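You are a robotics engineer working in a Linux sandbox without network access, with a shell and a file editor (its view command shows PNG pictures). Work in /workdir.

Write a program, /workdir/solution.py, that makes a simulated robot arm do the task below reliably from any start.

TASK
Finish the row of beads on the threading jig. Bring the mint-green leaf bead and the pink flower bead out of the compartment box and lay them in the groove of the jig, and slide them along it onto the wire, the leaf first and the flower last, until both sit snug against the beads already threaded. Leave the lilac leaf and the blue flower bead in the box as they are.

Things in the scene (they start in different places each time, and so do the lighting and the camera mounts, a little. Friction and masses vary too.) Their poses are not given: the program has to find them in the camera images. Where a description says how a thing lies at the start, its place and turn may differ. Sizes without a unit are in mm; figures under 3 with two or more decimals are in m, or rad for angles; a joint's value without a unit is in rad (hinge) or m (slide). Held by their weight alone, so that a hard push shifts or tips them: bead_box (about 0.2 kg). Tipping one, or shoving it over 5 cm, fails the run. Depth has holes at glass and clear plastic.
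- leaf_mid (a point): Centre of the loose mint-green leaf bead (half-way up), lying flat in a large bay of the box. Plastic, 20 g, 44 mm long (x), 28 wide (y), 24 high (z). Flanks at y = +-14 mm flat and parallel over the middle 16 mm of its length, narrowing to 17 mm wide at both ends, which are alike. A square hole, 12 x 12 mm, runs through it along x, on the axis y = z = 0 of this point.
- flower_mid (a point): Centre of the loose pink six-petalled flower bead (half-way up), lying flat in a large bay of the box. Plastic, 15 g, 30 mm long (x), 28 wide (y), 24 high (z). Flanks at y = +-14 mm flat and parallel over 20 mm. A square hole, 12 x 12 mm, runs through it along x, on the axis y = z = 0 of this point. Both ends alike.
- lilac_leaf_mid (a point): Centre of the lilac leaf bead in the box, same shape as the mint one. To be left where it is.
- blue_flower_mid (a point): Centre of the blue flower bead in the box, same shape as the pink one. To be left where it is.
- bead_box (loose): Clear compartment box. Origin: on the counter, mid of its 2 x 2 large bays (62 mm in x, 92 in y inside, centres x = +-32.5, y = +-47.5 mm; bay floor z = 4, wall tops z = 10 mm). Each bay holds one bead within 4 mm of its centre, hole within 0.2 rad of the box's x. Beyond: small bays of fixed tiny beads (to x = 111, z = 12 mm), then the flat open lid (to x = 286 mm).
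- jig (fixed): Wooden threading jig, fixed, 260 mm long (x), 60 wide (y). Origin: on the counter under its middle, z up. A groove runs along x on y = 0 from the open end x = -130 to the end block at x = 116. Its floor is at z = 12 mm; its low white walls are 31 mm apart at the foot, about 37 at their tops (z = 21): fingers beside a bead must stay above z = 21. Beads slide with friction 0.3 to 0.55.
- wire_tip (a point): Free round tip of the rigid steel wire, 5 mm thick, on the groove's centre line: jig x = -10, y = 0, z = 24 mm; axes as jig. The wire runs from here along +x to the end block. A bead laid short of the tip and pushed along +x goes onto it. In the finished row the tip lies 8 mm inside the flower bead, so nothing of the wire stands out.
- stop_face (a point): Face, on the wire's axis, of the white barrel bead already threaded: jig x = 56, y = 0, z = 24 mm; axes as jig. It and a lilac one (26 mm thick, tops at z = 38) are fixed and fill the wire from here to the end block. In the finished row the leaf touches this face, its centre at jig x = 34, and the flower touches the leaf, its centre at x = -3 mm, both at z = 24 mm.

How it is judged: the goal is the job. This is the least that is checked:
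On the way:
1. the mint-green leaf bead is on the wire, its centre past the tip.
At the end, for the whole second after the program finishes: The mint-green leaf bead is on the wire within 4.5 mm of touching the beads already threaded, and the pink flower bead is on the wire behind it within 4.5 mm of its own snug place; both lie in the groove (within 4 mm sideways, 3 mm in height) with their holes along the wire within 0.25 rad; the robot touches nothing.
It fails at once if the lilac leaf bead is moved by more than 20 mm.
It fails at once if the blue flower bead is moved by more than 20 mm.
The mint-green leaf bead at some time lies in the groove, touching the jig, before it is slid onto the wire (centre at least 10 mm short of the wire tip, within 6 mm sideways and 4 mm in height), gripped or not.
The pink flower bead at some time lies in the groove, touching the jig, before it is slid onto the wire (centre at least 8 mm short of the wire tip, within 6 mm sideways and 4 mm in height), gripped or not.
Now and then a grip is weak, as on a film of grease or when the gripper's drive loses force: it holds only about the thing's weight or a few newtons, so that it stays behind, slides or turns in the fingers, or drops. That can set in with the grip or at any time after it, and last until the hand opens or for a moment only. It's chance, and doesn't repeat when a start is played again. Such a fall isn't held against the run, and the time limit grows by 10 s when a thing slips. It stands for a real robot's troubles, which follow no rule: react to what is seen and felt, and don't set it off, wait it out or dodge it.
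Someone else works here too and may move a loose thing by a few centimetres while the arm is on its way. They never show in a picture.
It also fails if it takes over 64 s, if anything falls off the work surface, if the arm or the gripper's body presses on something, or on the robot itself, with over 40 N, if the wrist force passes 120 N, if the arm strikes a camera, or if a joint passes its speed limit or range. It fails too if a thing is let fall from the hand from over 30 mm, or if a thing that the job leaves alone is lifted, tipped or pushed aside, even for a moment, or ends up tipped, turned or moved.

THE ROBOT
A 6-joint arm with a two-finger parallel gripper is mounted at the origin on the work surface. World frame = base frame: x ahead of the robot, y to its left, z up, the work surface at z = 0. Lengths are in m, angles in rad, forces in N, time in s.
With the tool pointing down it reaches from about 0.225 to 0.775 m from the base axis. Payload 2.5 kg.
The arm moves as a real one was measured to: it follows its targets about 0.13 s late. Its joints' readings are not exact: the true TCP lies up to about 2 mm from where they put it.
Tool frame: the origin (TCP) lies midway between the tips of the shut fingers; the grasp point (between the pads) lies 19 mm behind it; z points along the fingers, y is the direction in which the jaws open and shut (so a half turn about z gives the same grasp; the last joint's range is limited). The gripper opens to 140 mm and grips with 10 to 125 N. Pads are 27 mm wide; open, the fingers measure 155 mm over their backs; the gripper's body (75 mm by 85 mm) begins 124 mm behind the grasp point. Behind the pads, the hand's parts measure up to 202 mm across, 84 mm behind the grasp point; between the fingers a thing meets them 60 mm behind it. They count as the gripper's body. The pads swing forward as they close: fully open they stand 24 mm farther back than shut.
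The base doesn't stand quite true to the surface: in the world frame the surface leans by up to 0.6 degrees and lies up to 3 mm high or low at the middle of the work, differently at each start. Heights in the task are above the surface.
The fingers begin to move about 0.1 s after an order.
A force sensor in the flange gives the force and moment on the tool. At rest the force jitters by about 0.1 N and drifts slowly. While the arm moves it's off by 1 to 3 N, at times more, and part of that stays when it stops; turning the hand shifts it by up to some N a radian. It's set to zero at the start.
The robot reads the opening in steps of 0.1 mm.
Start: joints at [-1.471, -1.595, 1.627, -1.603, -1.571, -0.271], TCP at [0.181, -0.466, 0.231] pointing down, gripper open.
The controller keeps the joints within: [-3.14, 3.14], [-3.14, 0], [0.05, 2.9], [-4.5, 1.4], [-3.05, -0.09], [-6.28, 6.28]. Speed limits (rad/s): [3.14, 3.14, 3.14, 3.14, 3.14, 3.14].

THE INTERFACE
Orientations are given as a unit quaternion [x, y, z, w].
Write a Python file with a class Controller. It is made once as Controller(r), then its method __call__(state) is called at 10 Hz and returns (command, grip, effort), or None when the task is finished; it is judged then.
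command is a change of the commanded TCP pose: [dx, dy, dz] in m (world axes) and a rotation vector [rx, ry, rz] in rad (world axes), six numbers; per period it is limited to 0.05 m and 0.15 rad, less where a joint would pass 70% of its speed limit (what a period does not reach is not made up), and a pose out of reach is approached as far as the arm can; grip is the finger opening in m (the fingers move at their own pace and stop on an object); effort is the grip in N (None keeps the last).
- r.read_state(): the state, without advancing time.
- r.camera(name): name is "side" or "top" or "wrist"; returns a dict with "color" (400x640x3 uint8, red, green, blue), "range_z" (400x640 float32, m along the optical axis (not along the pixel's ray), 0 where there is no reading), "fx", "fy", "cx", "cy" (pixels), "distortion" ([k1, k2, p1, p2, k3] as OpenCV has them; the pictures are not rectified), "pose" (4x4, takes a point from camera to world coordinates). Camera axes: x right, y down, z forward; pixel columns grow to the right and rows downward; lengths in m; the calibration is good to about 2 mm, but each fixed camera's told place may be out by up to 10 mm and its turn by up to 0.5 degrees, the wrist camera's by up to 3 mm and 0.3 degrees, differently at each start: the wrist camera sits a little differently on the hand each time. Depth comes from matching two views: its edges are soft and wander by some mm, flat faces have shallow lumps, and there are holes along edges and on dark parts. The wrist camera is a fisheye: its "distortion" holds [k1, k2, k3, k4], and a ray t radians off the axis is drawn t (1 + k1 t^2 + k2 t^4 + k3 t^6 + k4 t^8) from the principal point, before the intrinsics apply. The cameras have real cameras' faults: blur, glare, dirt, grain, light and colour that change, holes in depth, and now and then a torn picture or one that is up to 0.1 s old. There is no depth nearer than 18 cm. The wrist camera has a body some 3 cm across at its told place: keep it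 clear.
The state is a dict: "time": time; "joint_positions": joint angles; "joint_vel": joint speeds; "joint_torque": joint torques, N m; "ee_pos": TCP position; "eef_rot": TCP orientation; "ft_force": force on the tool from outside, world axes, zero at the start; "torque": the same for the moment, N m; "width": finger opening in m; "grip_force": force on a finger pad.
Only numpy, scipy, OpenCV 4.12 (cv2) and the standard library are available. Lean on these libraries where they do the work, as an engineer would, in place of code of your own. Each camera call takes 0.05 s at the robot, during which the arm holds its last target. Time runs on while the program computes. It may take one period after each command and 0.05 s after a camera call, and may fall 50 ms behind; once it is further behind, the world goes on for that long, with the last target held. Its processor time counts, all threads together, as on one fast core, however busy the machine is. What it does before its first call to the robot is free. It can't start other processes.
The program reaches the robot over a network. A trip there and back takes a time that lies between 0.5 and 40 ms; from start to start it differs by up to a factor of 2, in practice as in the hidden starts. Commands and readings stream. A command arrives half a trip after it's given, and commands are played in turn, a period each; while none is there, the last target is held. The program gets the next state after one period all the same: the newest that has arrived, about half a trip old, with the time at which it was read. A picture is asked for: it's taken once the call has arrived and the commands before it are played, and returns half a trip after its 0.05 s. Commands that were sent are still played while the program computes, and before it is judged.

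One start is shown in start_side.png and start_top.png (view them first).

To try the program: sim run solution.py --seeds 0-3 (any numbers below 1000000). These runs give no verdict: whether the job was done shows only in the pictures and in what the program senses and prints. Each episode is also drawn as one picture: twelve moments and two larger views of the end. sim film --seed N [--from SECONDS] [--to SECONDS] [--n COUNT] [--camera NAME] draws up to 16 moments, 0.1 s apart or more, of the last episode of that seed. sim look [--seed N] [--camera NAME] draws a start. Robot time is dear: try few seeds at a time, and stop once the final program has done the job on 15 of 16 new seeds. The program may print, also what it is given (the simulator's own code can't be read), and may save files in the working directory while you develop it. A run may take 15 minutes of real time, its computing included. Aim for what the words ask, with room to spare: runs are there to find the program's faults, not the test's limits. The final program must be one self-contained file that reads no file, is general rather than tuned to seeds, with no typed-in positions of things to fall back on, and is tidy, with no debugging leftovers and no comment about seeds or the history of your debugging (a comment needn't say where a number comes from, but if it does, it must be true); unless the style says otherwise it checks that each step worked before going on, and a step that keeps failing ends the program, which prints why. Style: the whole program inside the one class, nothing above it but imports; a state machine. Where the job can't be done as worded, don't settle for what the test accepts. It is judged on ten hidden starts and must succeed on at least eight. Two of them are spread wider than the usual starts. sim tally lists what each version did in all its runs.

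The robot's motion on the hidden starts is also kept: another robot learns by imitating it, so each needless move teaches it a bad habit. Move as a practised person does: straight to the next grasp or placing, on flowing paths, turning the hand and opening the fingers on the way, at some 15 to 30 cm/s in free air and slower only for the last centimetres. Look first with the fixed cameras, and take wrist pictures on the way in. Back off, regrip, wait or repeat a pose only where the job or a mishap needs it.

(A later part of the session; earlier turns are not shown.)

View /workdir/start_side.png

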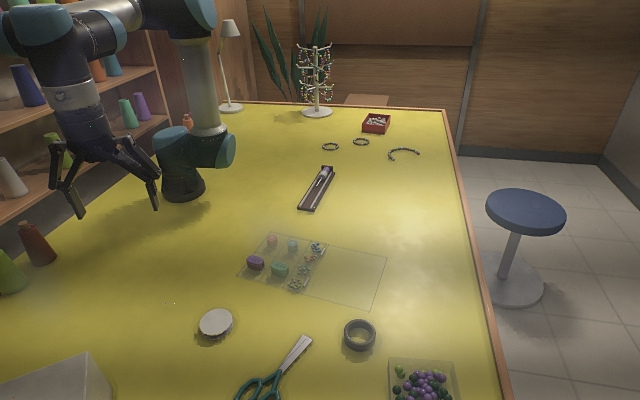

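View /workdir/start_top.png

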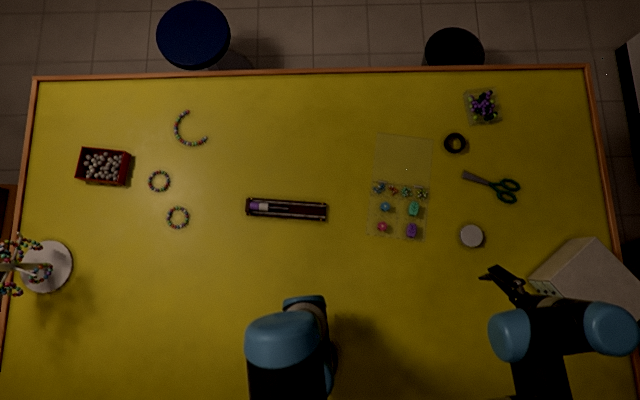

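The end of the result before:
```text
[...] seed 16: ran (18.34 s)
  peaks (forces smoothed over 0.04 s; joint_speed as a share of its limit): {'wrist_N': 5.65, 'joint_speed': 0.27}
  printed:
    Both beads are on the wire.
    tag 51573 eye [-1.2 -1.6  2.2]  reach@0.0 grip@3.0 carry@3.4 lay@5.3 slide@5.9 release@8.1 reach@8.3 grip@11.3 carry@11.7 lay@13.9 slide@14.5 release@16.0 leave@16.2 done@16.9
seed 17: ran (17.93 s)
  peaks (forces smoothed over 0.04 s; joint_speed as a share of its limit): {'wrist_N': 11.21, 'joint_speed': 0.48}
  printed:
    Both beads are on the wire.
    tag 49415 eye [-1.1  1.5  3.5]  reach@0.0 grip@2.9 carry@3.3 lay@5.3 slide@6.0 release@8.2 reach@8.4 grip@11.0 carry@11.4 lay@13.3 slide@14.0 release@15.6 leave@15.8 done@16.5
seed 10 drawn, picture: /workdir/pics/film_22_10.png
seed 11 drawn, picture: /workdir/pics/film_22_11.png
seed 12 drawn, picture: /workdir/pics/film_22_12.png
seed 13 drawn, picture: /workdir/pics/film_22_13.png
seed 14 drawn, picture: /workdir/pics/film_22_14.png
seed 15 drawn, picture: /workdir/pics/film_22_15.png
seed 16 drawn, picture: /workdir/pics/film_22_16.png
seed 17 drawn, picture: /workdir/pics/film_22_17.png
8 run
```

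```bash
cd /workdir; cat > ends.py <<'E'
import sys,cv2,numpy as np
ims=[]
for f in sys.argv[1:]:
    im=cv2.imread(f); a=np.hstack([im[715:1015,210:390],im[760:1060,780:1080]]).copy(); cv2.putText(a,f.split('_')[-1][:-4],(3,16),0,.6,(255,255,255),2); ims.append(a)
while len(ims)%4: ims.append(ims[0]*0)
cv2.imwrite('b.png',np.vstack([np.hstack(ims[i:i+4]) for i in range(0,len(ims),4)]))
E
python3 ends.py pics/film_22_*; for t in 59863 55452 50832 61183 54441 53513 51573 49415; do echo $t; python3 an.py $t | cut -c1-140| sed 's/wrist //; s/W 0.0//'; done; python3 an.py 59863 0 11.8
```

View /workdir/b.png

```text
59863
   1.43 reach leaf [-344.9   25.6   15.8] W yaw -0.18 tilt 0.01 L 44.0  rel [ 81.7  83.1 -74.4] h 15.9
   1.43 reach flower [-325.9   88.0   15.6] W yaw 0.06 tilt 0.03 L 28.8  rel [ 18.0  68.9 -74.3] h 15.8
   2.00 reach leaf [-344.1   24.6   15.6] W yaw -0.15 tilt 0.01 L 44.5  rel [  9.2   7.6 -34.1] h 15.9
   2.00 reach flower [-325.6   87.0   15.4] W yaw 0.09 tilt 0.02 L 30.0  rel [-55.6   0.9 -34.1] h 15.7
   4.37 carry AT [-129.5   13.3   59.1] part yaw 1.14 tilt 0.01 L 43.8  rel [ 0.9  0.1 -0.9] h 59.3
   4.37 JIG [0.4 0.1] -0.001 False
   4.84 carry AT [-62.7   3.4  53.0] part yaw 1.61 tilt 0.01 L 44.6  rel [ 1.0  0.0 -0.9] h 53.0
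   4.84 JIG [0.0 0.0] 0.000 True
   8.81 release AT [35.5  0.2 24.1] W yaw 1.77 tilt 0.01 L 44.8  rel [-1.9  0.2  0.8] h 23.9
   10.78 reach flower [-324.8   89.3   15.6] W yaw 0.08 tilt 0.01 L 29.5  rel [  4.1  14.2 -35.1] h 15.8
   13.25 carry AT [-54.3   4.7  52.0] part yaw 1.86 tilt 0.00 L 29.4  rel [ 0.7 -0.2 -1.1] h 52.0
   15.72 release AT [-2.1 -0.1 24.0] W yaw 1.80 tilt 0.01 L 29.0  rel [-0.2 -0.1 -1.0] h 23.8
55452
   0.93 reach leaf [-530.1 -133.6   15.0] W yaw -0.18 tilt 0.02 L 43.6  rel [  85.5   82.8 -122.9] h 15.8
   0.93 reach flower [-436.6  -65.4   14.7] W yaw -0.03 tilt 0.02 L 28.7  rel [  -9.5  148.8 -124.3] h 15.8
   1.49 reach leaf [-528.5 -135.1   15.0] W yaw -0.18 tilt 0.01 L 44.4  rel [ 12.3   5.9 -48.4] h 15.8
   1.49 reach flower None
   4.36 carry AT [-142.9  -15.4   54.2] part yaw 1.15 tilt 0.02 L 43.8  rel [ 1.2 -0.0 -1.3] h 54.3
   4.36 JIG [ 0.1 -0.1] 0.001 False
   4.83 carry AT [-59.9  -1.4  51.6] part yaw 1.34 tilt 0.01 L 44.3  rel [ 1.2 -0.0 -1.3] h 51.6
   4.83 JIG [0.0 0.0] 0.000 True
   8.09 release AT [36.3 -0.2 23.8] W yaw 1.37 tilt 0.01 L 43.6  rel [ 0.4 -0.2 -1.3] h 23.8
   10.47 reach flower [-433.5  -66.7   15.4] W yaw -0.07 tilt 0.01 L 29.8  rel [  0.8 -11.9 -35.4] h 15.7
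   10.63 reach flower [-433.5  -66.6   15.3] W yaw -0.08 tilt 0.01 L 28.8  rel [  1.4  -0.4 -29.9] h 15.8
   13.50 carry AT [-53.2  -2.7  50.4] part yaw 1.34 tilt 0.02 L 28.0  rel [ 0.8 -0.0 -1.4] h 50.4
   16.17 release AT [-1.0 -0.1 23.7] W yaw 1.35 tilt 0.01 L 27.8  rel [-0.2 -0.1 -1.3] h 23.7
50832
   2.04 reach leaf [-323.6  -79.5   16.0] W yaw 0.04 tilt 0.02 L 43.8  rel [ 73.0  60.8 -61.1] h 16.0
   2.04 reach flower [-232.6  -54.3   15.9] W yaw -0.04 tilt 0.01 L 29.1  rel [ 58.0 154.1 -61.7] h 15.8
   2.52 reach leaf [-322.7  -80.4   15.9] W yaw 0.00 tilt 0.01 L 44.5  rel [ 11.9   6.8 -34.4] h 15.9
   2.52 reach flower [-231.5  -54.9   15.8] W yaw -0.07 tilt 0.01 L 29.8  rel [ 10.9 101.4 -35.0] h 15.9
   4.60 carry AT [-135.8  -22.7   58.3] part yaw 0.94 tilt 0.02 L 42.1  rel [ 1.1  0.1 -1.2] h 58.3
   4.60 JIG [0.2 0.0] 0.001 False
   5.08 carry AT [-57.1  -2.4  51.2] part yaw 1.31 tilt 0.02 L 43.5  rel [ 1.0  0.0 -1.2] h 51.2
   5.08 JIG [0.0 0.0] 0.000 True
   8.35 release AT [35.7  0.2 23.9] W yaw 1.33 tilt 0.01 L 44.3  rel [-0.0  0.2 -1.3] h 23.9
   10.03 reach flower [-230.8  -54.3   15.9] W yaw -0.01 tilt 0.02 L 29.7  rel [ -0.7  -8.7 -32.8] h 15.9
   12.40 carry AT [-45.8  -2.5  50.0] part yaw 1.24 tilt 0.02 L 27.9  rel [ 1.4 -0.0 -1.3] h 50.0
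   14.98 release AT [-1.8 -0.2 23.8] W yaw 1.33 tilt 0.01 L 27.9  rel [ 0.3 -0.2 -1.3] h 23.8
61183
   1.64 reach leaf [-378.2 -248.8   16.0] W yaw 0.10 tilt 0.01 L 44.0  rel [ 73.1  55.7 -76.5] h 15.9
   1.64 reach flower [-390.3 -191.4   16.1] W yaw -0.02 tilt 0.02 L 29.1  rel [ 14.5  50.6 -76.5] h 15.9
   2.12 reach leaf [-377.3 -248.6   16.1] W yaw 0.11 tilt 0.00 L 43.6  rel [ 10.5   4.9 -36.0] h 15.9
   2.12 reach flower [-389.8 -192.0   16.1] W yaw -0.02 tilt 0.02 L 30.3  rel [-46.7  14.2 -36.1] h 16.0
   4.69 carry AT [-113.7  -57.3   56.6] part yaw 1.12 tilt 0.00 L 43.8  rel [ 1.1 -0.0 -1.0] h 56.7
   4.69 JIG [0.3 0.2] 0.003 False
   5.17 carry AT [-53.2  -6.6  50.7] part yaw 1.27 tilt 0.00 L 44.3  rel [ 1.1  0.1 -1.1] h 50.7
   5.17 JIG [0.0 0.0] 0.000 True
   8.16 release AT [35.2  0.2 23.8] W yaw 1.27 tilt 0.01 L 45.7  rel [ 0.4  0.2 -1.1] h 24.0
   10.53 reach flower [-389.8 -191.2   16.3] W yaw -0.07 tilt 0.03 L 29.1  rel [  0.7  -9.7 -32.7] h 15.8
   13.51 carry AT [-51.0  -7.2  51.2] part yaw 1.26 tilt 0.01 L 29.1  rel [ 1.1  0.1 -1.0] h 51.2
   15.98 release AT [-2.2 -0.2 23.9] W yaw 1.25 tilt 0.01 L 29.7  rel [-0.0 -0.1 -0.9] h 23.9
54441
   1.15 reach leaf [-458.6  273.0   16.7] W yaw -0.49 tilt 0.02 L 43.9  rel [ 45.5  92.7 -92.6] h 15.9
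   1.15 reach flower [-398.6  173.4   16.6] W yaw -0.33 tilt 0.01 L 29.1  rel [ 88.0 200.9 -92.2] h 15.9
   1.63 reach leaf [-458.1  272.4   16.7] W yaw -0.49 tilt 0.01 L 44.4  rel [  8.9  14.4 -40.4] h 15.9
   1.63 reach flower [-398.1  172.7   16.7] W yaw -0.32 tilt 0.02 L 29.4  rel [ 58.8 119.6 -40.0] h 15.9
   4.52 carry AT [-117.2   57.0   58.8] part yaw 1.37 tilt 0.01 L 44.3  rel [ 0.7 -0.1 -1.1] h 58.8
   4.52 JIG [ 0.4 -0.2] 0.001 False
   4.99 carry AT [-53.8   7.4  51.3] part yaw 1.68 tilt 0.01 L 44.2  rel [ 0.8  0.1 -1.0] h 51.3
   4.99 JIG [0.0 0.0] 0.000 True
   8.18 release AT [35.5 -0.0 24.1] W yaw 1.71 tilt 0.01 L 44.7  rel [-0.3 -0.0 -1.2] h 24.0
   10.56 reach flower [-396.7  173.4   16.5] W yaw -0.28 tilt 0.02 L 29.3  rel [  0.6   9.5 -32.9] h 15.9
   13.44 carry AT [-50.7   6.2  51.2] part yaw 1.71 tilt 0.02 L 29.5  rel [ 1.0  0.1 -1.2] h 51.2
   15.92 release AT [-1.8 -0.2 24.0] W yaw 1.67 tilt 0.02 L 29.3  rel [-0.2 -0.2 -1.3] h 23.9
53513
   2.24 reach leaf [ -99.4 -130.7   15.6] W yaw 0.07 tilt 0.02 L 43.8  rel [ 68.9  78.2 -75.0] h 15.9
   2.24 reach flower [ -92.8 -194.6   15.6] W yaw 0.09 tilt 0.02 L 29.3  rel [132.4  87.4 -74.8] h 15.9
   2.72 reach leaf [ -98.5 -131.6   15.7] W yaw 0.05 tilt 0.00 L 45.3  rel [ 14.3  10.5 -37.8] h 15.9
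   2.72 reach flower [ -92.1 -195.2   15.6] W yaw 0.07 tilt 0.02 L 29.5  rel [ 78.1   7.2 -37.8] h 15.8
   4.49 carry AT [-71.6 -64.3  59.3] part yaw 0.62 tilt 0.01 L 44.1  rel [ 0.6  0.1 -1.0] h 59.3
   4.49 JIG [-0.3 -0.2] -0.000 False
   5.07 carry AT [-51.5 -13.7  51.3] part yaw 1.22 tilt 0.01 L 44.1  rel [ 0.7  0.0 -1.0] h 51.3
   5.07 JIG [0.0 0.0] 0.000 True
   9.14 release AT [36.3  0.1 24.4] W yaw 1.44 tilt 0.01 L 43.2  rel [-1.4  0.1  1.4] h 23.8
   10.72 reach flower [ -91.8 -195.7   15.7] W yaw 0.10 tilt 0.01 L 29.6  rel [ 10.9 -12.5 -35.6] h 15.9
   13.09 carry AT [-40.7 -10.3  45.9] part yaw 1.36 tilt 0.01 L 27.7  rel [ 1.0 -0.1 -6.3] h 45.8
   15.67 release AT [-1.1 -0.2 24.2] W yaw 1.44 tilt 0.01 L 27.4  rel [ 0.0 -0.2 -6.3] h 23.8
51573
   1.93 reach leaf [-339.2   69.8   15.4] W yaw 0.29 tilt 0.00 L 44.3  rel [103.3  65.9 -75.9] h 16.0
   1.93 reach flower [-426.8  145.9   16.0] W yaw 0.37 tilt 0.03 L 29.1  rel [ 51.6 -38.0 -75.0] h 16.0
   2.50 reach leaf [-338.6   68.9   15.6] W yaw 0.24 tilt 0.01 L 43.8  rel [ 12.6   3.5 -34.4] h 16.0
   2.50 reach flower None
   4.67 carry AT [-131.3   30.3   57.3] part yaw 1.29 tilt 0.01 L 44.0  rel [ 1.3 -0.2 -1.0] h 57.4
   4.67 JIG [0.4 0.0] -0.001 False
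   5.14 carry AT [-56.9   4.8  51.4] part yaw 1.71 tilt 0.01 L 44.5  rel [ 1.4 -0.2 -1.0] h 51.4
   5.14 JIG [0.0 0.0] 0.000 True
   8.32 release AT [35.7  0.2 24.3] W yaw 1.79 tilt 0.00 L 44.8  rel [ 0.2  0.2 -1.0] h 24.0
   10.78 reach flower [-426.1  145.5   15.9] W yaw 0.37 tilt 0.02 L 30.0  rel [ -2.7  -6.0 -31.6] h 16.0
   13.76 carry AT [-47.5   3.4  49.9] part yaw 1.78 tilt 0.02 L 28.6  rel [ 0.7 -0.1 -1.2] h 49.9
   16.23 release AT [-1.9  0.2 24.1] W yaw 1.78 tilt 0.00 L 27.5  rel [-0.5  0.2 -1.1] h 23.9
49415
   1.84 reach leaf [-256.5  -68.6   15.3] W yaw 0.05 tilt 0.02 L 43.8  rel [ 78.6  69.4 -69.3] h 15.8
   1.84 reach flower [-355.5  -63.3   15.6] W yaw -0.20 tilt 0.01 L 29.0  rel [ 94.6 -28.4 -69.7] h 15.7
   2.42 reach leaf [-255.5  -69.7   15.3] W yaw 0.05 tilt 0.00 L 44.7  rel [  7.1   4.0 -31.5] h 15.8
   2.42 reach flower [-353.6  -64.3   15.5] W yaw -0.21 tilt 0.01 L 29.3  rel [  3.5 -94.2 -32.0] h 15.7
   4.51 carry AT [-116.8  -18.1   58.0] part yaw 0.98 tilt 0.01 L 44.3  rel [ 1.2  0.0 -1.3] h 58.1
   4.51 JIG [-0.1 -0.5] 0.001 False
   4.99 carry AT [-60.9  -3.5  51.6] part yaw 1.45 tilt 0.01 L 44.5  rel [ 0.9 -0.0 -1.2] h 51.6
   4.99 JIG [0.0 0.0] 0.000 True
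   8.37 release AT [36.2 -0.1 24.0] W yaw 1.67 tilt 0.01 L 44.8  rel [ 0.1 -0.1 -1.2] h 23.8
   10.44 reach flower [-354.5  -62.0   15.2] W yaw -0.16 tilt 0.02 L 28.3  rel [ -3.6  13.1 -34.7] h 15.8
   13.12 carry AT [-52.1  -3.1  52.1] part yaw 1.66 tilt 0.01 L 29.2  rel [ 1.5 -0.1 -1.2] h 52.1
   15.79 release AT [-1.3 -0.2 23.8] W yaw 1.67 tilt 0.01 L 29.0  rel [ 0.2 -0.2 -1.2] h 23.7
0.00 reach   cmd [-460.3  389.7  223.0] -1.16 ee [-462.6  396.5  230.2] F [0.0 0.0 0.0] w 140.1 g 0 cpu 143
0.23 reach   cmd [-455.8  376.1  208.8] -1.08 ee [-462.5  395.9  229.6] F [-0.3  0.7  0.6] w 140.1 g 0 cpu 0
0.33 reach   cmd [-449.0  355.8  193.8] -1.00 ee [-461.0  390.8  224.2] F [-0.9  0.6  1.7] w 121.9 g 0 cpu 0
0.43 reach   cmd [-440.8  331.1  178.9] -0.91 ee [-457.2  379.3  212.7] F [0.5 1.6 0.3] w 96.8 g 0 cpu 1
0.53 reach   cmd [-432.6  306.4  164.0] -0.83 ee [-451.3  361.3  198.5] F [0.3 1.9 0.5] w 71.8 g 0 cpu 1
0.63 reach   cmd [-424.3  281.8  150.0] -0.75 ee [-443.9  338.6  183.7] F [-1.0  0.3 -0.3] w 56.2 g 0 cpu 0
0.73 reach   cmd [-416.1  257.1  137.8] -0.67 ee [-435.8  314.3  168.9] F [-0.7 -1.6 -1.3] w 56.0 g 0 cpu 0
0.83 reach   cmd [-407.9  232.4  126.8] -0.59 ee [-427.6  289.7  154.8] F [-0.2  0.9 -1.3] w 56.0 g 0 cpu 1
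0.93 reach   cmd [-399.7  207.8  116.6] -0.51 ee [-419.3  265.1  142.1] F [-0.3  0.7 -1.1] w 56.0 g 0 cpu 2
1.03 reach   cmd [-391.5  183.1  106.9] -0.44 ee [-411.1  240.4  130.6] F [-1.9 -0.4 -1.7] w 56.0 g 0 cpu 0
1.13 reach   cmd [-383.2  158.4   97.5] -0.37 ee [-402.9  215.8  120.1] F [-1.6  0.8  0.2] w 56.0 g 0 cpu 0
1.23 reach   cmd [-375.0  133.8   88.2] -0.30 ee [-394.7  191.1  110.2] F [-1.2 -0.1 -1.2] w 56.0 g 0 cpu 0
1.33 reach   cmd [-366.8  109.1   79.1] -0.23 ee [-386.4  166.5  100.7] F [-1.3  1.3  1.2] w 56.0 g 0 cpu 1
1.43 reach   cmd [-360.2   84.0   71.0] -0.20 ee [-378.2  141.8   91.4] F [-2.4  1.9  1.0] w 56.0 g 0 cpu 110
   1.43 wrist reach leaf [-344.9   25.6   15.8] W yaw -0.18 tilt 0.01 L 44.0 W 0.0 rel [ 81.7  83.1 -74.4] h 15.9
   1.43 wrist reach flower [-325.9   88.0   15.6] W yaw 0.06 tilt 0.03 L 28.8 W 0.0 rel [ 18.0  68.9 -74.3] h 15.8
1.60 reach   cmd [-354.3   61.6   62.4] -0.18 ee [-367.5  110.4   79.6] F [-2.2  2.2  0.1] w 56.0 g 0 cpu 0
1.70 reach   cmd [-349.8   44.5   54.6] -0.18 ee [-362.6   91.0   73.4] F [-2.2 -0.2  1.7] w 56.0 g 0 cpu 1
1.80 reach   cmd [-346.8   32.7   48.3] -0.18 ee [-356.8   69.4   65.4] F [-1.0 -0.7  1.1] w 56.0 g 0 cpu 0
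1.90 reach   cmd [-345.1   26.3   44.1] -0.18 ee [-351.8   51.0   57.5] F [ 0.3 -0.8 -0.9] w 56.0 g 0 cpu 0
2.00 reach   cmd [-344.1   24.6   32.8] -0.15 ee [-348.1   37.6   50.7] F [-0.9  0.1 -0.9] w 56.0 g 0 cpu 128
   2.00 wrist reach leaf [-344.1   24.6   15.6] W yaw -0.15 tilt 0.01 L 44.5 W 0.0 rel [  9.2   7.6 -34.1] h 15.9
   2.00 wrist reach flower [-325.6   87.0   15.4] W yaw 0.09 tilt 0.02 L 30.0 W 0.0 rel [-55.6   0.9 -34.1] h 15.7
2.17 reach   cmd [-344.1   24.6   21.9] -0.15 ee [-345.3   27.2   43.8] F [-1.7 -0.2  1.4] w 56.0 g 0 cpu 0
2.27 reach   cmd [-344.1   24.6   16.6] -0.15 ee [-344.6   25.2   35.8] F [-1.4 -0.7  0.3] w 56.0 g 0 cpu 0
2.37 reach   cmd [-344.1   24.6   16.6] -0.15 ee [-344.2   24.7   25.8] F [-2.3  0.2 -0.5] w 56.0 g 0 cpu 0
2.47 grip    cmd [-344.1   24.6   16.6] -0.15 ee [-344.1   24.7   19.2] F [-1.4 -0.4 -0.3] w 56.0 g 0 cpu 0
2.57 grip    cmd [-344.1   24.6   16.6] -0.15 ee [-344.0   24.7   17.0] F [-2.1  0.0  0.6] w 56.0 g 0 cpu 0
2.67 grip    cmd [-344.1   24.6   16.6] -0.15 ee [-344.1   24.6   16.7] F [-1.3 -0.2 -0.1] w 37.8 g 0 cpu 0
2.77 grip    cmd [-344.1   24.6   16.6] -0.15 ee [-344.3   24.5   16.8] F [-1.5 -0.0  2.3] w 26.5 g 25 cpu 0
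2.87 carry   cmd [-344.1   24.6   23.8] -0.15 ee [-344.3   24.5   16.8] F [-1.3  0.1  2.2] w 26.5 g 25 cpu 0
2.97 carry   cmd [-344.1   24.6   38.1] -0.15 ee [-344.0   24.7   17.3] F [-1.3  0.2 -0.7] w 27.4 g 11 cpu 0
3.07 carry   cmd [-337.0   24.2   51.3] -0.11 ee [-343.9   24.8   22.5] F [-1.2 -0.3 -1.5] w 27.7 g 4 cpu 0
3.17 carry   cmd [-322.7   23.5   59.0] -0.03 ee [-343.4   24.6   33.8] F [-3.1  1.1 -0.7] w 27.7 g 4 cpu 0
3.27 carry   cmd [-302.3   22.5   60.5] 0.08 ee [-338.2   24.2   46.5] F [-1.9 -0.6  0.5] w 27.7 g 4 cpu 0
3.37 carry   cmd [-282.1   21.5   60.5] 0.20 ee [-326.3   23.5   55.6] F [-3.3 -1.0 -0.4] w 27.7 g 4 cpu 0
3.47 carry   cmd [-262.0   20.5   60.4] 0.32 ee [-308.5   22.5   59.4] F [-2.2 -1.6 -0.6] w 27.7 g 4 cpu 0
3.57 carry   cmd [-242.1   19.5   60.4] 0.44 ee [-288.6   21.6   60.4] F [-2.9 -1.0 -1.3] w 27.7 g 4 cpu 0
3.67 carry   cmd [-222.4   18.5   60.3] 0.56 ee [-268.6   20.6   60.5] F [-2.8 -0.4  0.6] w 27.7 g 4 cpu 0
3.77 carry   cmd [-202.9   17.6   60.2] 0.68 ee [-248.6   19.6   60.4] F [-3.1 -1.9  1.9] w 27.7 g 4 cpu 0
3.87 carry   cmd [-183.6   16.6   60.2] 0.80 ee [-228.8   18.6   60.4] F [-3.6  0.3  0.8] w 27.7 g 4 cpu 0
3.97 carry   cmd [-164.5   15.7   60.1] 0.92 ee [-209.3   17.7   60.3] F [-1.9 -1.7 -0.5] w 27.7 g 4 cpu 0
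4.07 carry   cmd [-145.7   14.7   60.1] 1.04 ee [-189.9   16.7   60.3] F [-1.7 -1.6 -0.9] w 27.7 g 4 cpu 0
4.17 carry   cmd [-127.3   13.8   60.0] 1.16 ee [-170.8   15.7   60.2] F [-1.4 -1.6  1.0] w 27.7 g 4 cpu 0
4.27 carry   cmd [-109.2   12.9   60.0] 1.28 ee [-151.9   14.8   60.1] F [-0.5 -1.9 -0.1] w 27.7 g 4 cpu 0
4.37 carry   cmd [-92.0   9.4  60.0] 1.40 ee [-133.4   13.9   60.1] F [-2.3 -1.2 -1.6] w 27.7 g 4 cpu 114
   4.37 wrist carry AT [-129.5   13.3   59.1] part yaw 1.14 tilt 0.01 L 43.8 W 0.0 rel [ 0.9  0.1 -0.9] h 59.3
   4.37 JIG [0.4 0.1] -0.001 False
4.54 carry   cmd [-75.5   6.1  57.0] 1.52 ee [-110.0   12.6   60.1] F [-4.0 -1.0  0.1] w 27.7 g 4 cpu 0
4.64 carry   cmd [-60.3   3.0  53.3] 1.63 ee [-96.8  10.1  59.8] F [-3.0 -0.9  0.3] w 27.7 g 4 cpu 0
4.74 carry   cmd [-50.5   1.0  49.9] 1.71 ee [-81.0   6.9  57.7] F [-1.8 -2.7 -0.2] w 27.7 g 4 cpu 0
4.84 carry   cmd [-47.0   0.0  47.7] 1.76 ee [-65.9   3.9  54.5] F [-1.9 -3.7  1.7] w 27.7 g 4 cpu 96
   4.84 wrist carry AT [-62.7   3.4  53.0] part yaw 1.61 tilt 0.01 L 44.6 W 0.0 rel [ 1.0  0.0 -0.9] h 53.0
   4.84 JIG [0.0 0.0] 0.000 True
5.01 carry   cmd [-47.0   0.0  38.3] 1.78 ee [-51.7   1.2  50.2] F [-2.1 -1.7  0.0] w 27.7 g 4 cpu 2
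5.11 lay     cmd [-47.0   0.0  30.3] 1.78 ee [-48.5   0.2  47.7] F [-1.9 -2.2  0.0] w 27.7 g 4 cpu 0
5.21 lay     cmd [-47.0   0.0  27.1] 1.78 ee [-47.3  -0.1  40.9] F [-0.8 -1.6 -0.3] w 27.7 g 4 cpu 0
5.31 lay     cmd [-47.0   0.0  25.8] 1.78 ee [-47.0   0.1  33.3] F [-1.8 -2.6 -0.5] w 27.7 g 4 cpu 0
5.41 lay     cmd [-47.0   0.0  25.3] 1.78 ee [-47.0   0.1  28.7] F [-0.9 -2.9 -0.7] w 27.7 g 4 cpu 1
5.51 lay     cmd [-47.0   0.0  24.8] 1.78 ee [-47.0   0.1  26.5] F [-1.0 -2.9 -0.0] w 27.7 g 4 cpu 0
5.61 lay     cmd [-47.0   0.0  24.3] 1.78 ee [-47.0   0.1  25.5] F [-1.2 -2.3  0.4] w 27.7 g 4 cpu 1
5.71 lay     cmd [-47.0   0.0  23.8] 1.78 ee [-47.0   0.0  24.9] F [-1.5 -2.5  0.7] w 27.7 g 4 cpu 0
5.81 lay     cmd [-47.0   0.0  23.3] 1.78 ee [-47.0   0.0  24.4] F [-1.3 -1.8  0.9] w 27.7 g 4 cpu 0
5.91 lay     cmd [-47.0   0.0  22.8] 1.78 ee [-47.0   0.0  23.9] F [-0.9 -2.1  0.6] w 27.7 g 4 cpu 0
6.01 lay     cmd [-47.0   0.0  22.3] 1.78 ee [-47.0   0.0  23.4] F [-1.1 -2.2  0.1] w 27.7 g 4 cpu 0
6.11 lay     cmd [-47.0   0.0  21.8] 1.78 ee [-47.0   0.0  22.9] F [-1.5 -2.1  0.2] w 27.7 g 4 cpu 1
6.21 slide   cmd [-43.5   0.0  23.9] 1.78 ee [-47.0  -0.0  22.4] F [-1.3 -2.3  0.2] w 27.9 g 4 cpu 0
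6.31 slide   cmd [-36.5   0.0  23.8] 1.78 ee [-46.7   0.0  22.2] F [-1.9 -2.2 -0.9] w 27.9 g 4 cpu 0
6.41 slide   cmd [-29.5   0.0  23.8] 1.78 ee [-44.0   0.0  23.2] F [-1.8 -2.3  0.1] w 27.9 g 4 cpu 0
6.51 slide   cmd [-22.5   0.0  23.8] 1.78 ee [-38.5  -0.0  23.7] F [-2.1 -2.7 -0.2] w 27.9 g 4 cpu 0
6.61 slide   cmd [-15.5   0.0  23.8] 1.78 ee [-31.7  -0.0  23.8] F [-1.6 -2.0  0.3] w 27.9 g 4 cpu 0
6.71 slide   cmd [-8.5  0.0 23.8] 1.78 ee [-24.8  -0.0  23.8] F [-2.3 -3.0  0.1] w 27.9 g 4 cpu 0
6.81 slide   cmd [-1.5  0.0 23.7] 1.78 ee [-17.8  -0.0  23.8] F [-1.9 -2.7  0.3] w 27.9 g 4 cpu 0
6.91 slide   cmd [ 5.5  0.0 23.7] 1.78 ee [-10.8  -0.0  23.8] F [-1.6 -2.2  0.1] w 27.9 g 4 cpu 0
7.01 slide   cmd [12.5  0.0 23.7] 1.78 ee [-3.8 -0.0 23.7] F [-1.6 -2.5 -0.5] w 27.9 g 4 cpu 1
7.11 slide   cmd [19.5  0.0 23.6] 1.78 ee [ 3.2 -0.0 23.7] F [-1.8 -2.3 -1.1] w 27.9 g 4 cpu 1
7.21 slide   cmd [26.3  0.0 23.6] 1.78 ee [10.2 -0.0 23.7] F [-2.4 -2.8 -0.8] w 27.9 g 4 cpu 0
7.31 slide   cmd [29.6  0.0 23.6] 1.78 ee [17.2 -0.0 23.6] F [-2.1 -2.8  0.3] w 27.9 g 4 cpu 0
7.41 slide   cmd [31.3  0.0 23.6] 1.78 ee [23.7 -0.0 23.6] F [-1.1 -2.1  0.3] w 27.9 g 4 cpu 0
7.51 slide   cmd [32.2  0.0 23.5] 1.78 ee [28.1  0.0 23.6] F [-1.4 -2.3  0.4] w 27.9 g 4 cpu 0
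7.61 slide   cmd [32.8  0.0 23.5] 1.78 ee [30.5  0.0 23.6] F [-1.4 -1.9 -0.4] w 27.9 g 4 cpu 1
7.71 slide   cmd [33.4  0.0 23.5] 1.78 ee [31.8  0.0 23.5] F [-1.8 -2.1 -0.2] w 27.9 g 4 cpu 0
7.81 slide   cmd [34.0  0.0 23.4] 1.78 ee [32.5  0.0 23.5] F [-1.5 -2.7 -0.5] w 27.9 g 4 cpu 0
7.91 slide   cmd [34.6  0.0 23.4] 1.78 ee [33.2  0.0 23.5] F [-1.9 -2.1 -0.2] w 27.9 g 4 cpu 0
8.01 slide   cmd [35.2  0.0 23.4] 1.78 ee [33.8  0.0 23.4] F [-1.9 -2.0 -0.3] w 27.9 g 4 cpu 1
8.11 slide   cmd [35.8  0.0 23.4] 1.78 ee [34.4  0.0 23.4] F [-1.3 -2.1 -0.1] w 27.9 g 4 cpu 0
8.21 slide   cmd [36.4  0.0 23.3] 1.78 ee [34.9  0.0 23.4] F [-1.9 -2.2 -0.2] w 27.9 g 4 cpu 1
8.31 slide   cmd [37.0  0.0 23.3] 1.78 ee [35.5  0.0 23.4] F [-2.2 -2.5  0.8] w 27.9 g 4 cpu 0
8.41 slide   cmd [37.6  0.0 23.3] 1.78 ee [36.1  0.0 23.3] F [-1.8 -2.3  0.1] w 27.9 g 4 cpu 0
8.51 slide   cmd [38.2  0.0 23.3] 1.78 ee [36.7 -0.0 23.3] F [-2.1 -2.8 -0.0] w 27.9 g 4 cpu 0
8.61 release cmd [37.3  0.0 23.3] 1.78 ee [37.3  0.0 23.3] F [-2.0 -2.3  0.8] w 27.9 g 4 cpu 0
8.71 release cmd [37.3  0.0 23.3] 1.78 ee [37.8  0.0 23.3] F [-1.6 -2.5  0.1] w 27.9 g 4 cpu 0
8.81 reach   cmd [37.3  0.0 30.4] 1.78 ee [37.5  0.0 23.3] F [-1.7 -1.8  0.2] w 46.0 g 0 cpu 52
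   8.81 wrist release AT [35.5  0.2 24.1] W yaw 1.77 tilt 0.01 L 44.8 W 0.0 rel [-1.9  0.2  0.8] h 23.9
8.97 reach   cmd [37.3  0.0 44.7] 1.78 ee [37.4  0.2 23.9] F [-1.6 -1.9 -0.6] w 56.0 g 0 cpu 0
9.07 reach   cmd [30.4  1.7 54.9] 1.82 ee [37.4  0.3 29.2] F [-1.8 -2.5 -1.4] w 56.0 g 0 cpu 0
9.18 reach   cmd [16.5  5.0 59.2] 1.90 ee [36.7  0.2 40.3] F [-0.5 -2.7 -0.3] w 56.0 g 0 cpu 0
9.28 reach   cmd [-4.4 10.0 59.3] 2.01 ee [31.3  1.2 50.9] F [-0.6 -2.3 -0.5] w 56.0 g 0 cpu 0
9.38 reach   cmd [-29.7  16.1  59.3] 2.12 ee [19.6  3.9 57.0] F [-0.0 -2.3  0.2] w 56.0 g 0 cpu 0
9.47 reach   cmd [-55.0  22.1  59.4] 2.23 ee [ 1.2  8.3 58.9] F [-2.7 -1.9 -1.6] w 56.0 g 0 cpu 0
9.57 reach   cmd [-80.3  28.2  59.5] 2.34 ee [-22.1  13.8  59.3] F [-0.7 -2.5 -0.9] w 56.0 g 0 cpu 0
9.68 reach   cmd [-105.5   34.2   59.5] 2.45 ee [-46.9  19.7  59.4] F [ 0.2 -3.0 -0.7] w 56.0 g 0 cpu 0
9.78 reach   cmd [-130.8   40.3   59.6] 2.55 ee [-72.1  25.7  59.5] F [-1.8 -2.3  0.5] w 56.0 g 0 cpu 2
9.88 reach   cmd [-156.1   46.4   59.6] 2.66 ee [-97.4  31.8  59.5] F [-0.2 -1.8  0.8] w 56.0 g 0 cpu 0
9.97 reach   cmd [-181.4   52.4   59.7] 2.76 ee [-122.6   37.9   59.6] F [-0.6 -2.3 -0.3] w 56.0 g 0 cpu 0
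10.07 reach   cmd [-206.7   58.5   59.7] 2.86 ee [-147.9   43.9   59.6] F [-1.3 -1.1 -0.8] w 56.0 g 0 cpu 0
10.18 reach   cmd [-232.0   64.5   59.8] 2.95 ee [-173.2   50.0   59.7] F [ 0.3 -2.1  0.6] w 56.0 g 0 cpu 0
10.28 reach   cmd [-257.2   70.6   59.8] 3.04 ee [-198.4   56.0   59.8] F [ 0.1 -1.4  1.7] w 56.0 g 0 cpu 0
10.38 reach   cmd [-281.7   76.5   59.9] 3.13 ee [-223.7   62.1   59.8] F [-1.0 -4.5 -0.5] w 56.0 g 0 cpu 1
10.47 reach   cmd [-300.9   81.1   55.5] 3.20 ee [-248.9   68.1   59.9] F [-1.2 -2.6 -0.4] w 56.0 g 0 cpu 0
10.57 reach   cmd [-314.7   84.4   49.7] 3.23 ee [-273.3   74.0   59.6] F [-0.5 -2.6 -0.1] w 56.0 g 0 cpu 1
10.68 reach   cmd [-323.1   86.4   45.4] 3.24 ee [-293.8   79.0   56.5] F [-0.2 -0.9 -0.9] w 56.0 g 0 cpu 0
10.78 reach   cmd [-324.8   89.3   33.8] 3.22 ee [-309.2   82.9   51.6] F [-0.1 -1.2  1.1] w 56.0 g 0 cpu 61
   10.78 wrist reach flower [-324.8   89.3   15.6] W yaw 0.08 tilt 0.01 L 29.5 W 0.0 rel [  4.1  14.2 -35.1] h 15.8
10.95 reach   cmd [-324.8   89.3   22.5] 3.22 ee [-322.2   86.3   44.9] F [ 1.0 -3.3  0.5] w 56.0 g 0 cpu 0
11.05 reach   cmd [-324.8   89.3   16.8] 3.22 ee [-324.2   88.2   36.8] F [ 0.5 -1.4  0.0] w 56.0 g 0 cpu 0
11.15 reach   cmd [-324.8   89.3   16.6] 3.22 ee [-324.7   89.1   26.5] F [ 0.0 -2.5 -0.0] w 56.0 g 0 cpu 0
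11.25 grip    cmd [-324.8   89.3   16.6] 3.22 ee [-324.7   89.4   19.5] F [ 0.6 -1.8 -0.8] w 56.0 g 0 cpu 0
11.35 grip    cmd [-324.8   89.3   16.6] 3.22 ee [-324.7   89.4   17.2] F [ 0.4 -2.0  0.2] w 56.0 g 0 cpu 0
11.45 grip    cmd [-324.8   89.3   16.6] 3.22 ee [-324.8   89.4   16.7] F [ 0.5 -2.3 -0.4] w 37.8 g 0 cpu 0
11.55 grip    cmd [-324.8   89.3   16.6] 3.22 ee [-325.0   89.2   16.8] F [ 0.7 -2.5  2.7] w 26.5 g 25 cpu 0
11.65 carry   cmd [-324.8   89.3   23.8] 3.22 ee [-325.0   89.2   16.8] F [ 0.2 -2.0  2.9] w 26.5 g 25 cpu 0
11.75 carry   cmd [-324.8   89.3   38.1] 3.22 ee [-324.8   89.4   17.3] F [ 0.7 -1.7 -0.8] w 26.5 g 25 cpu 0
```

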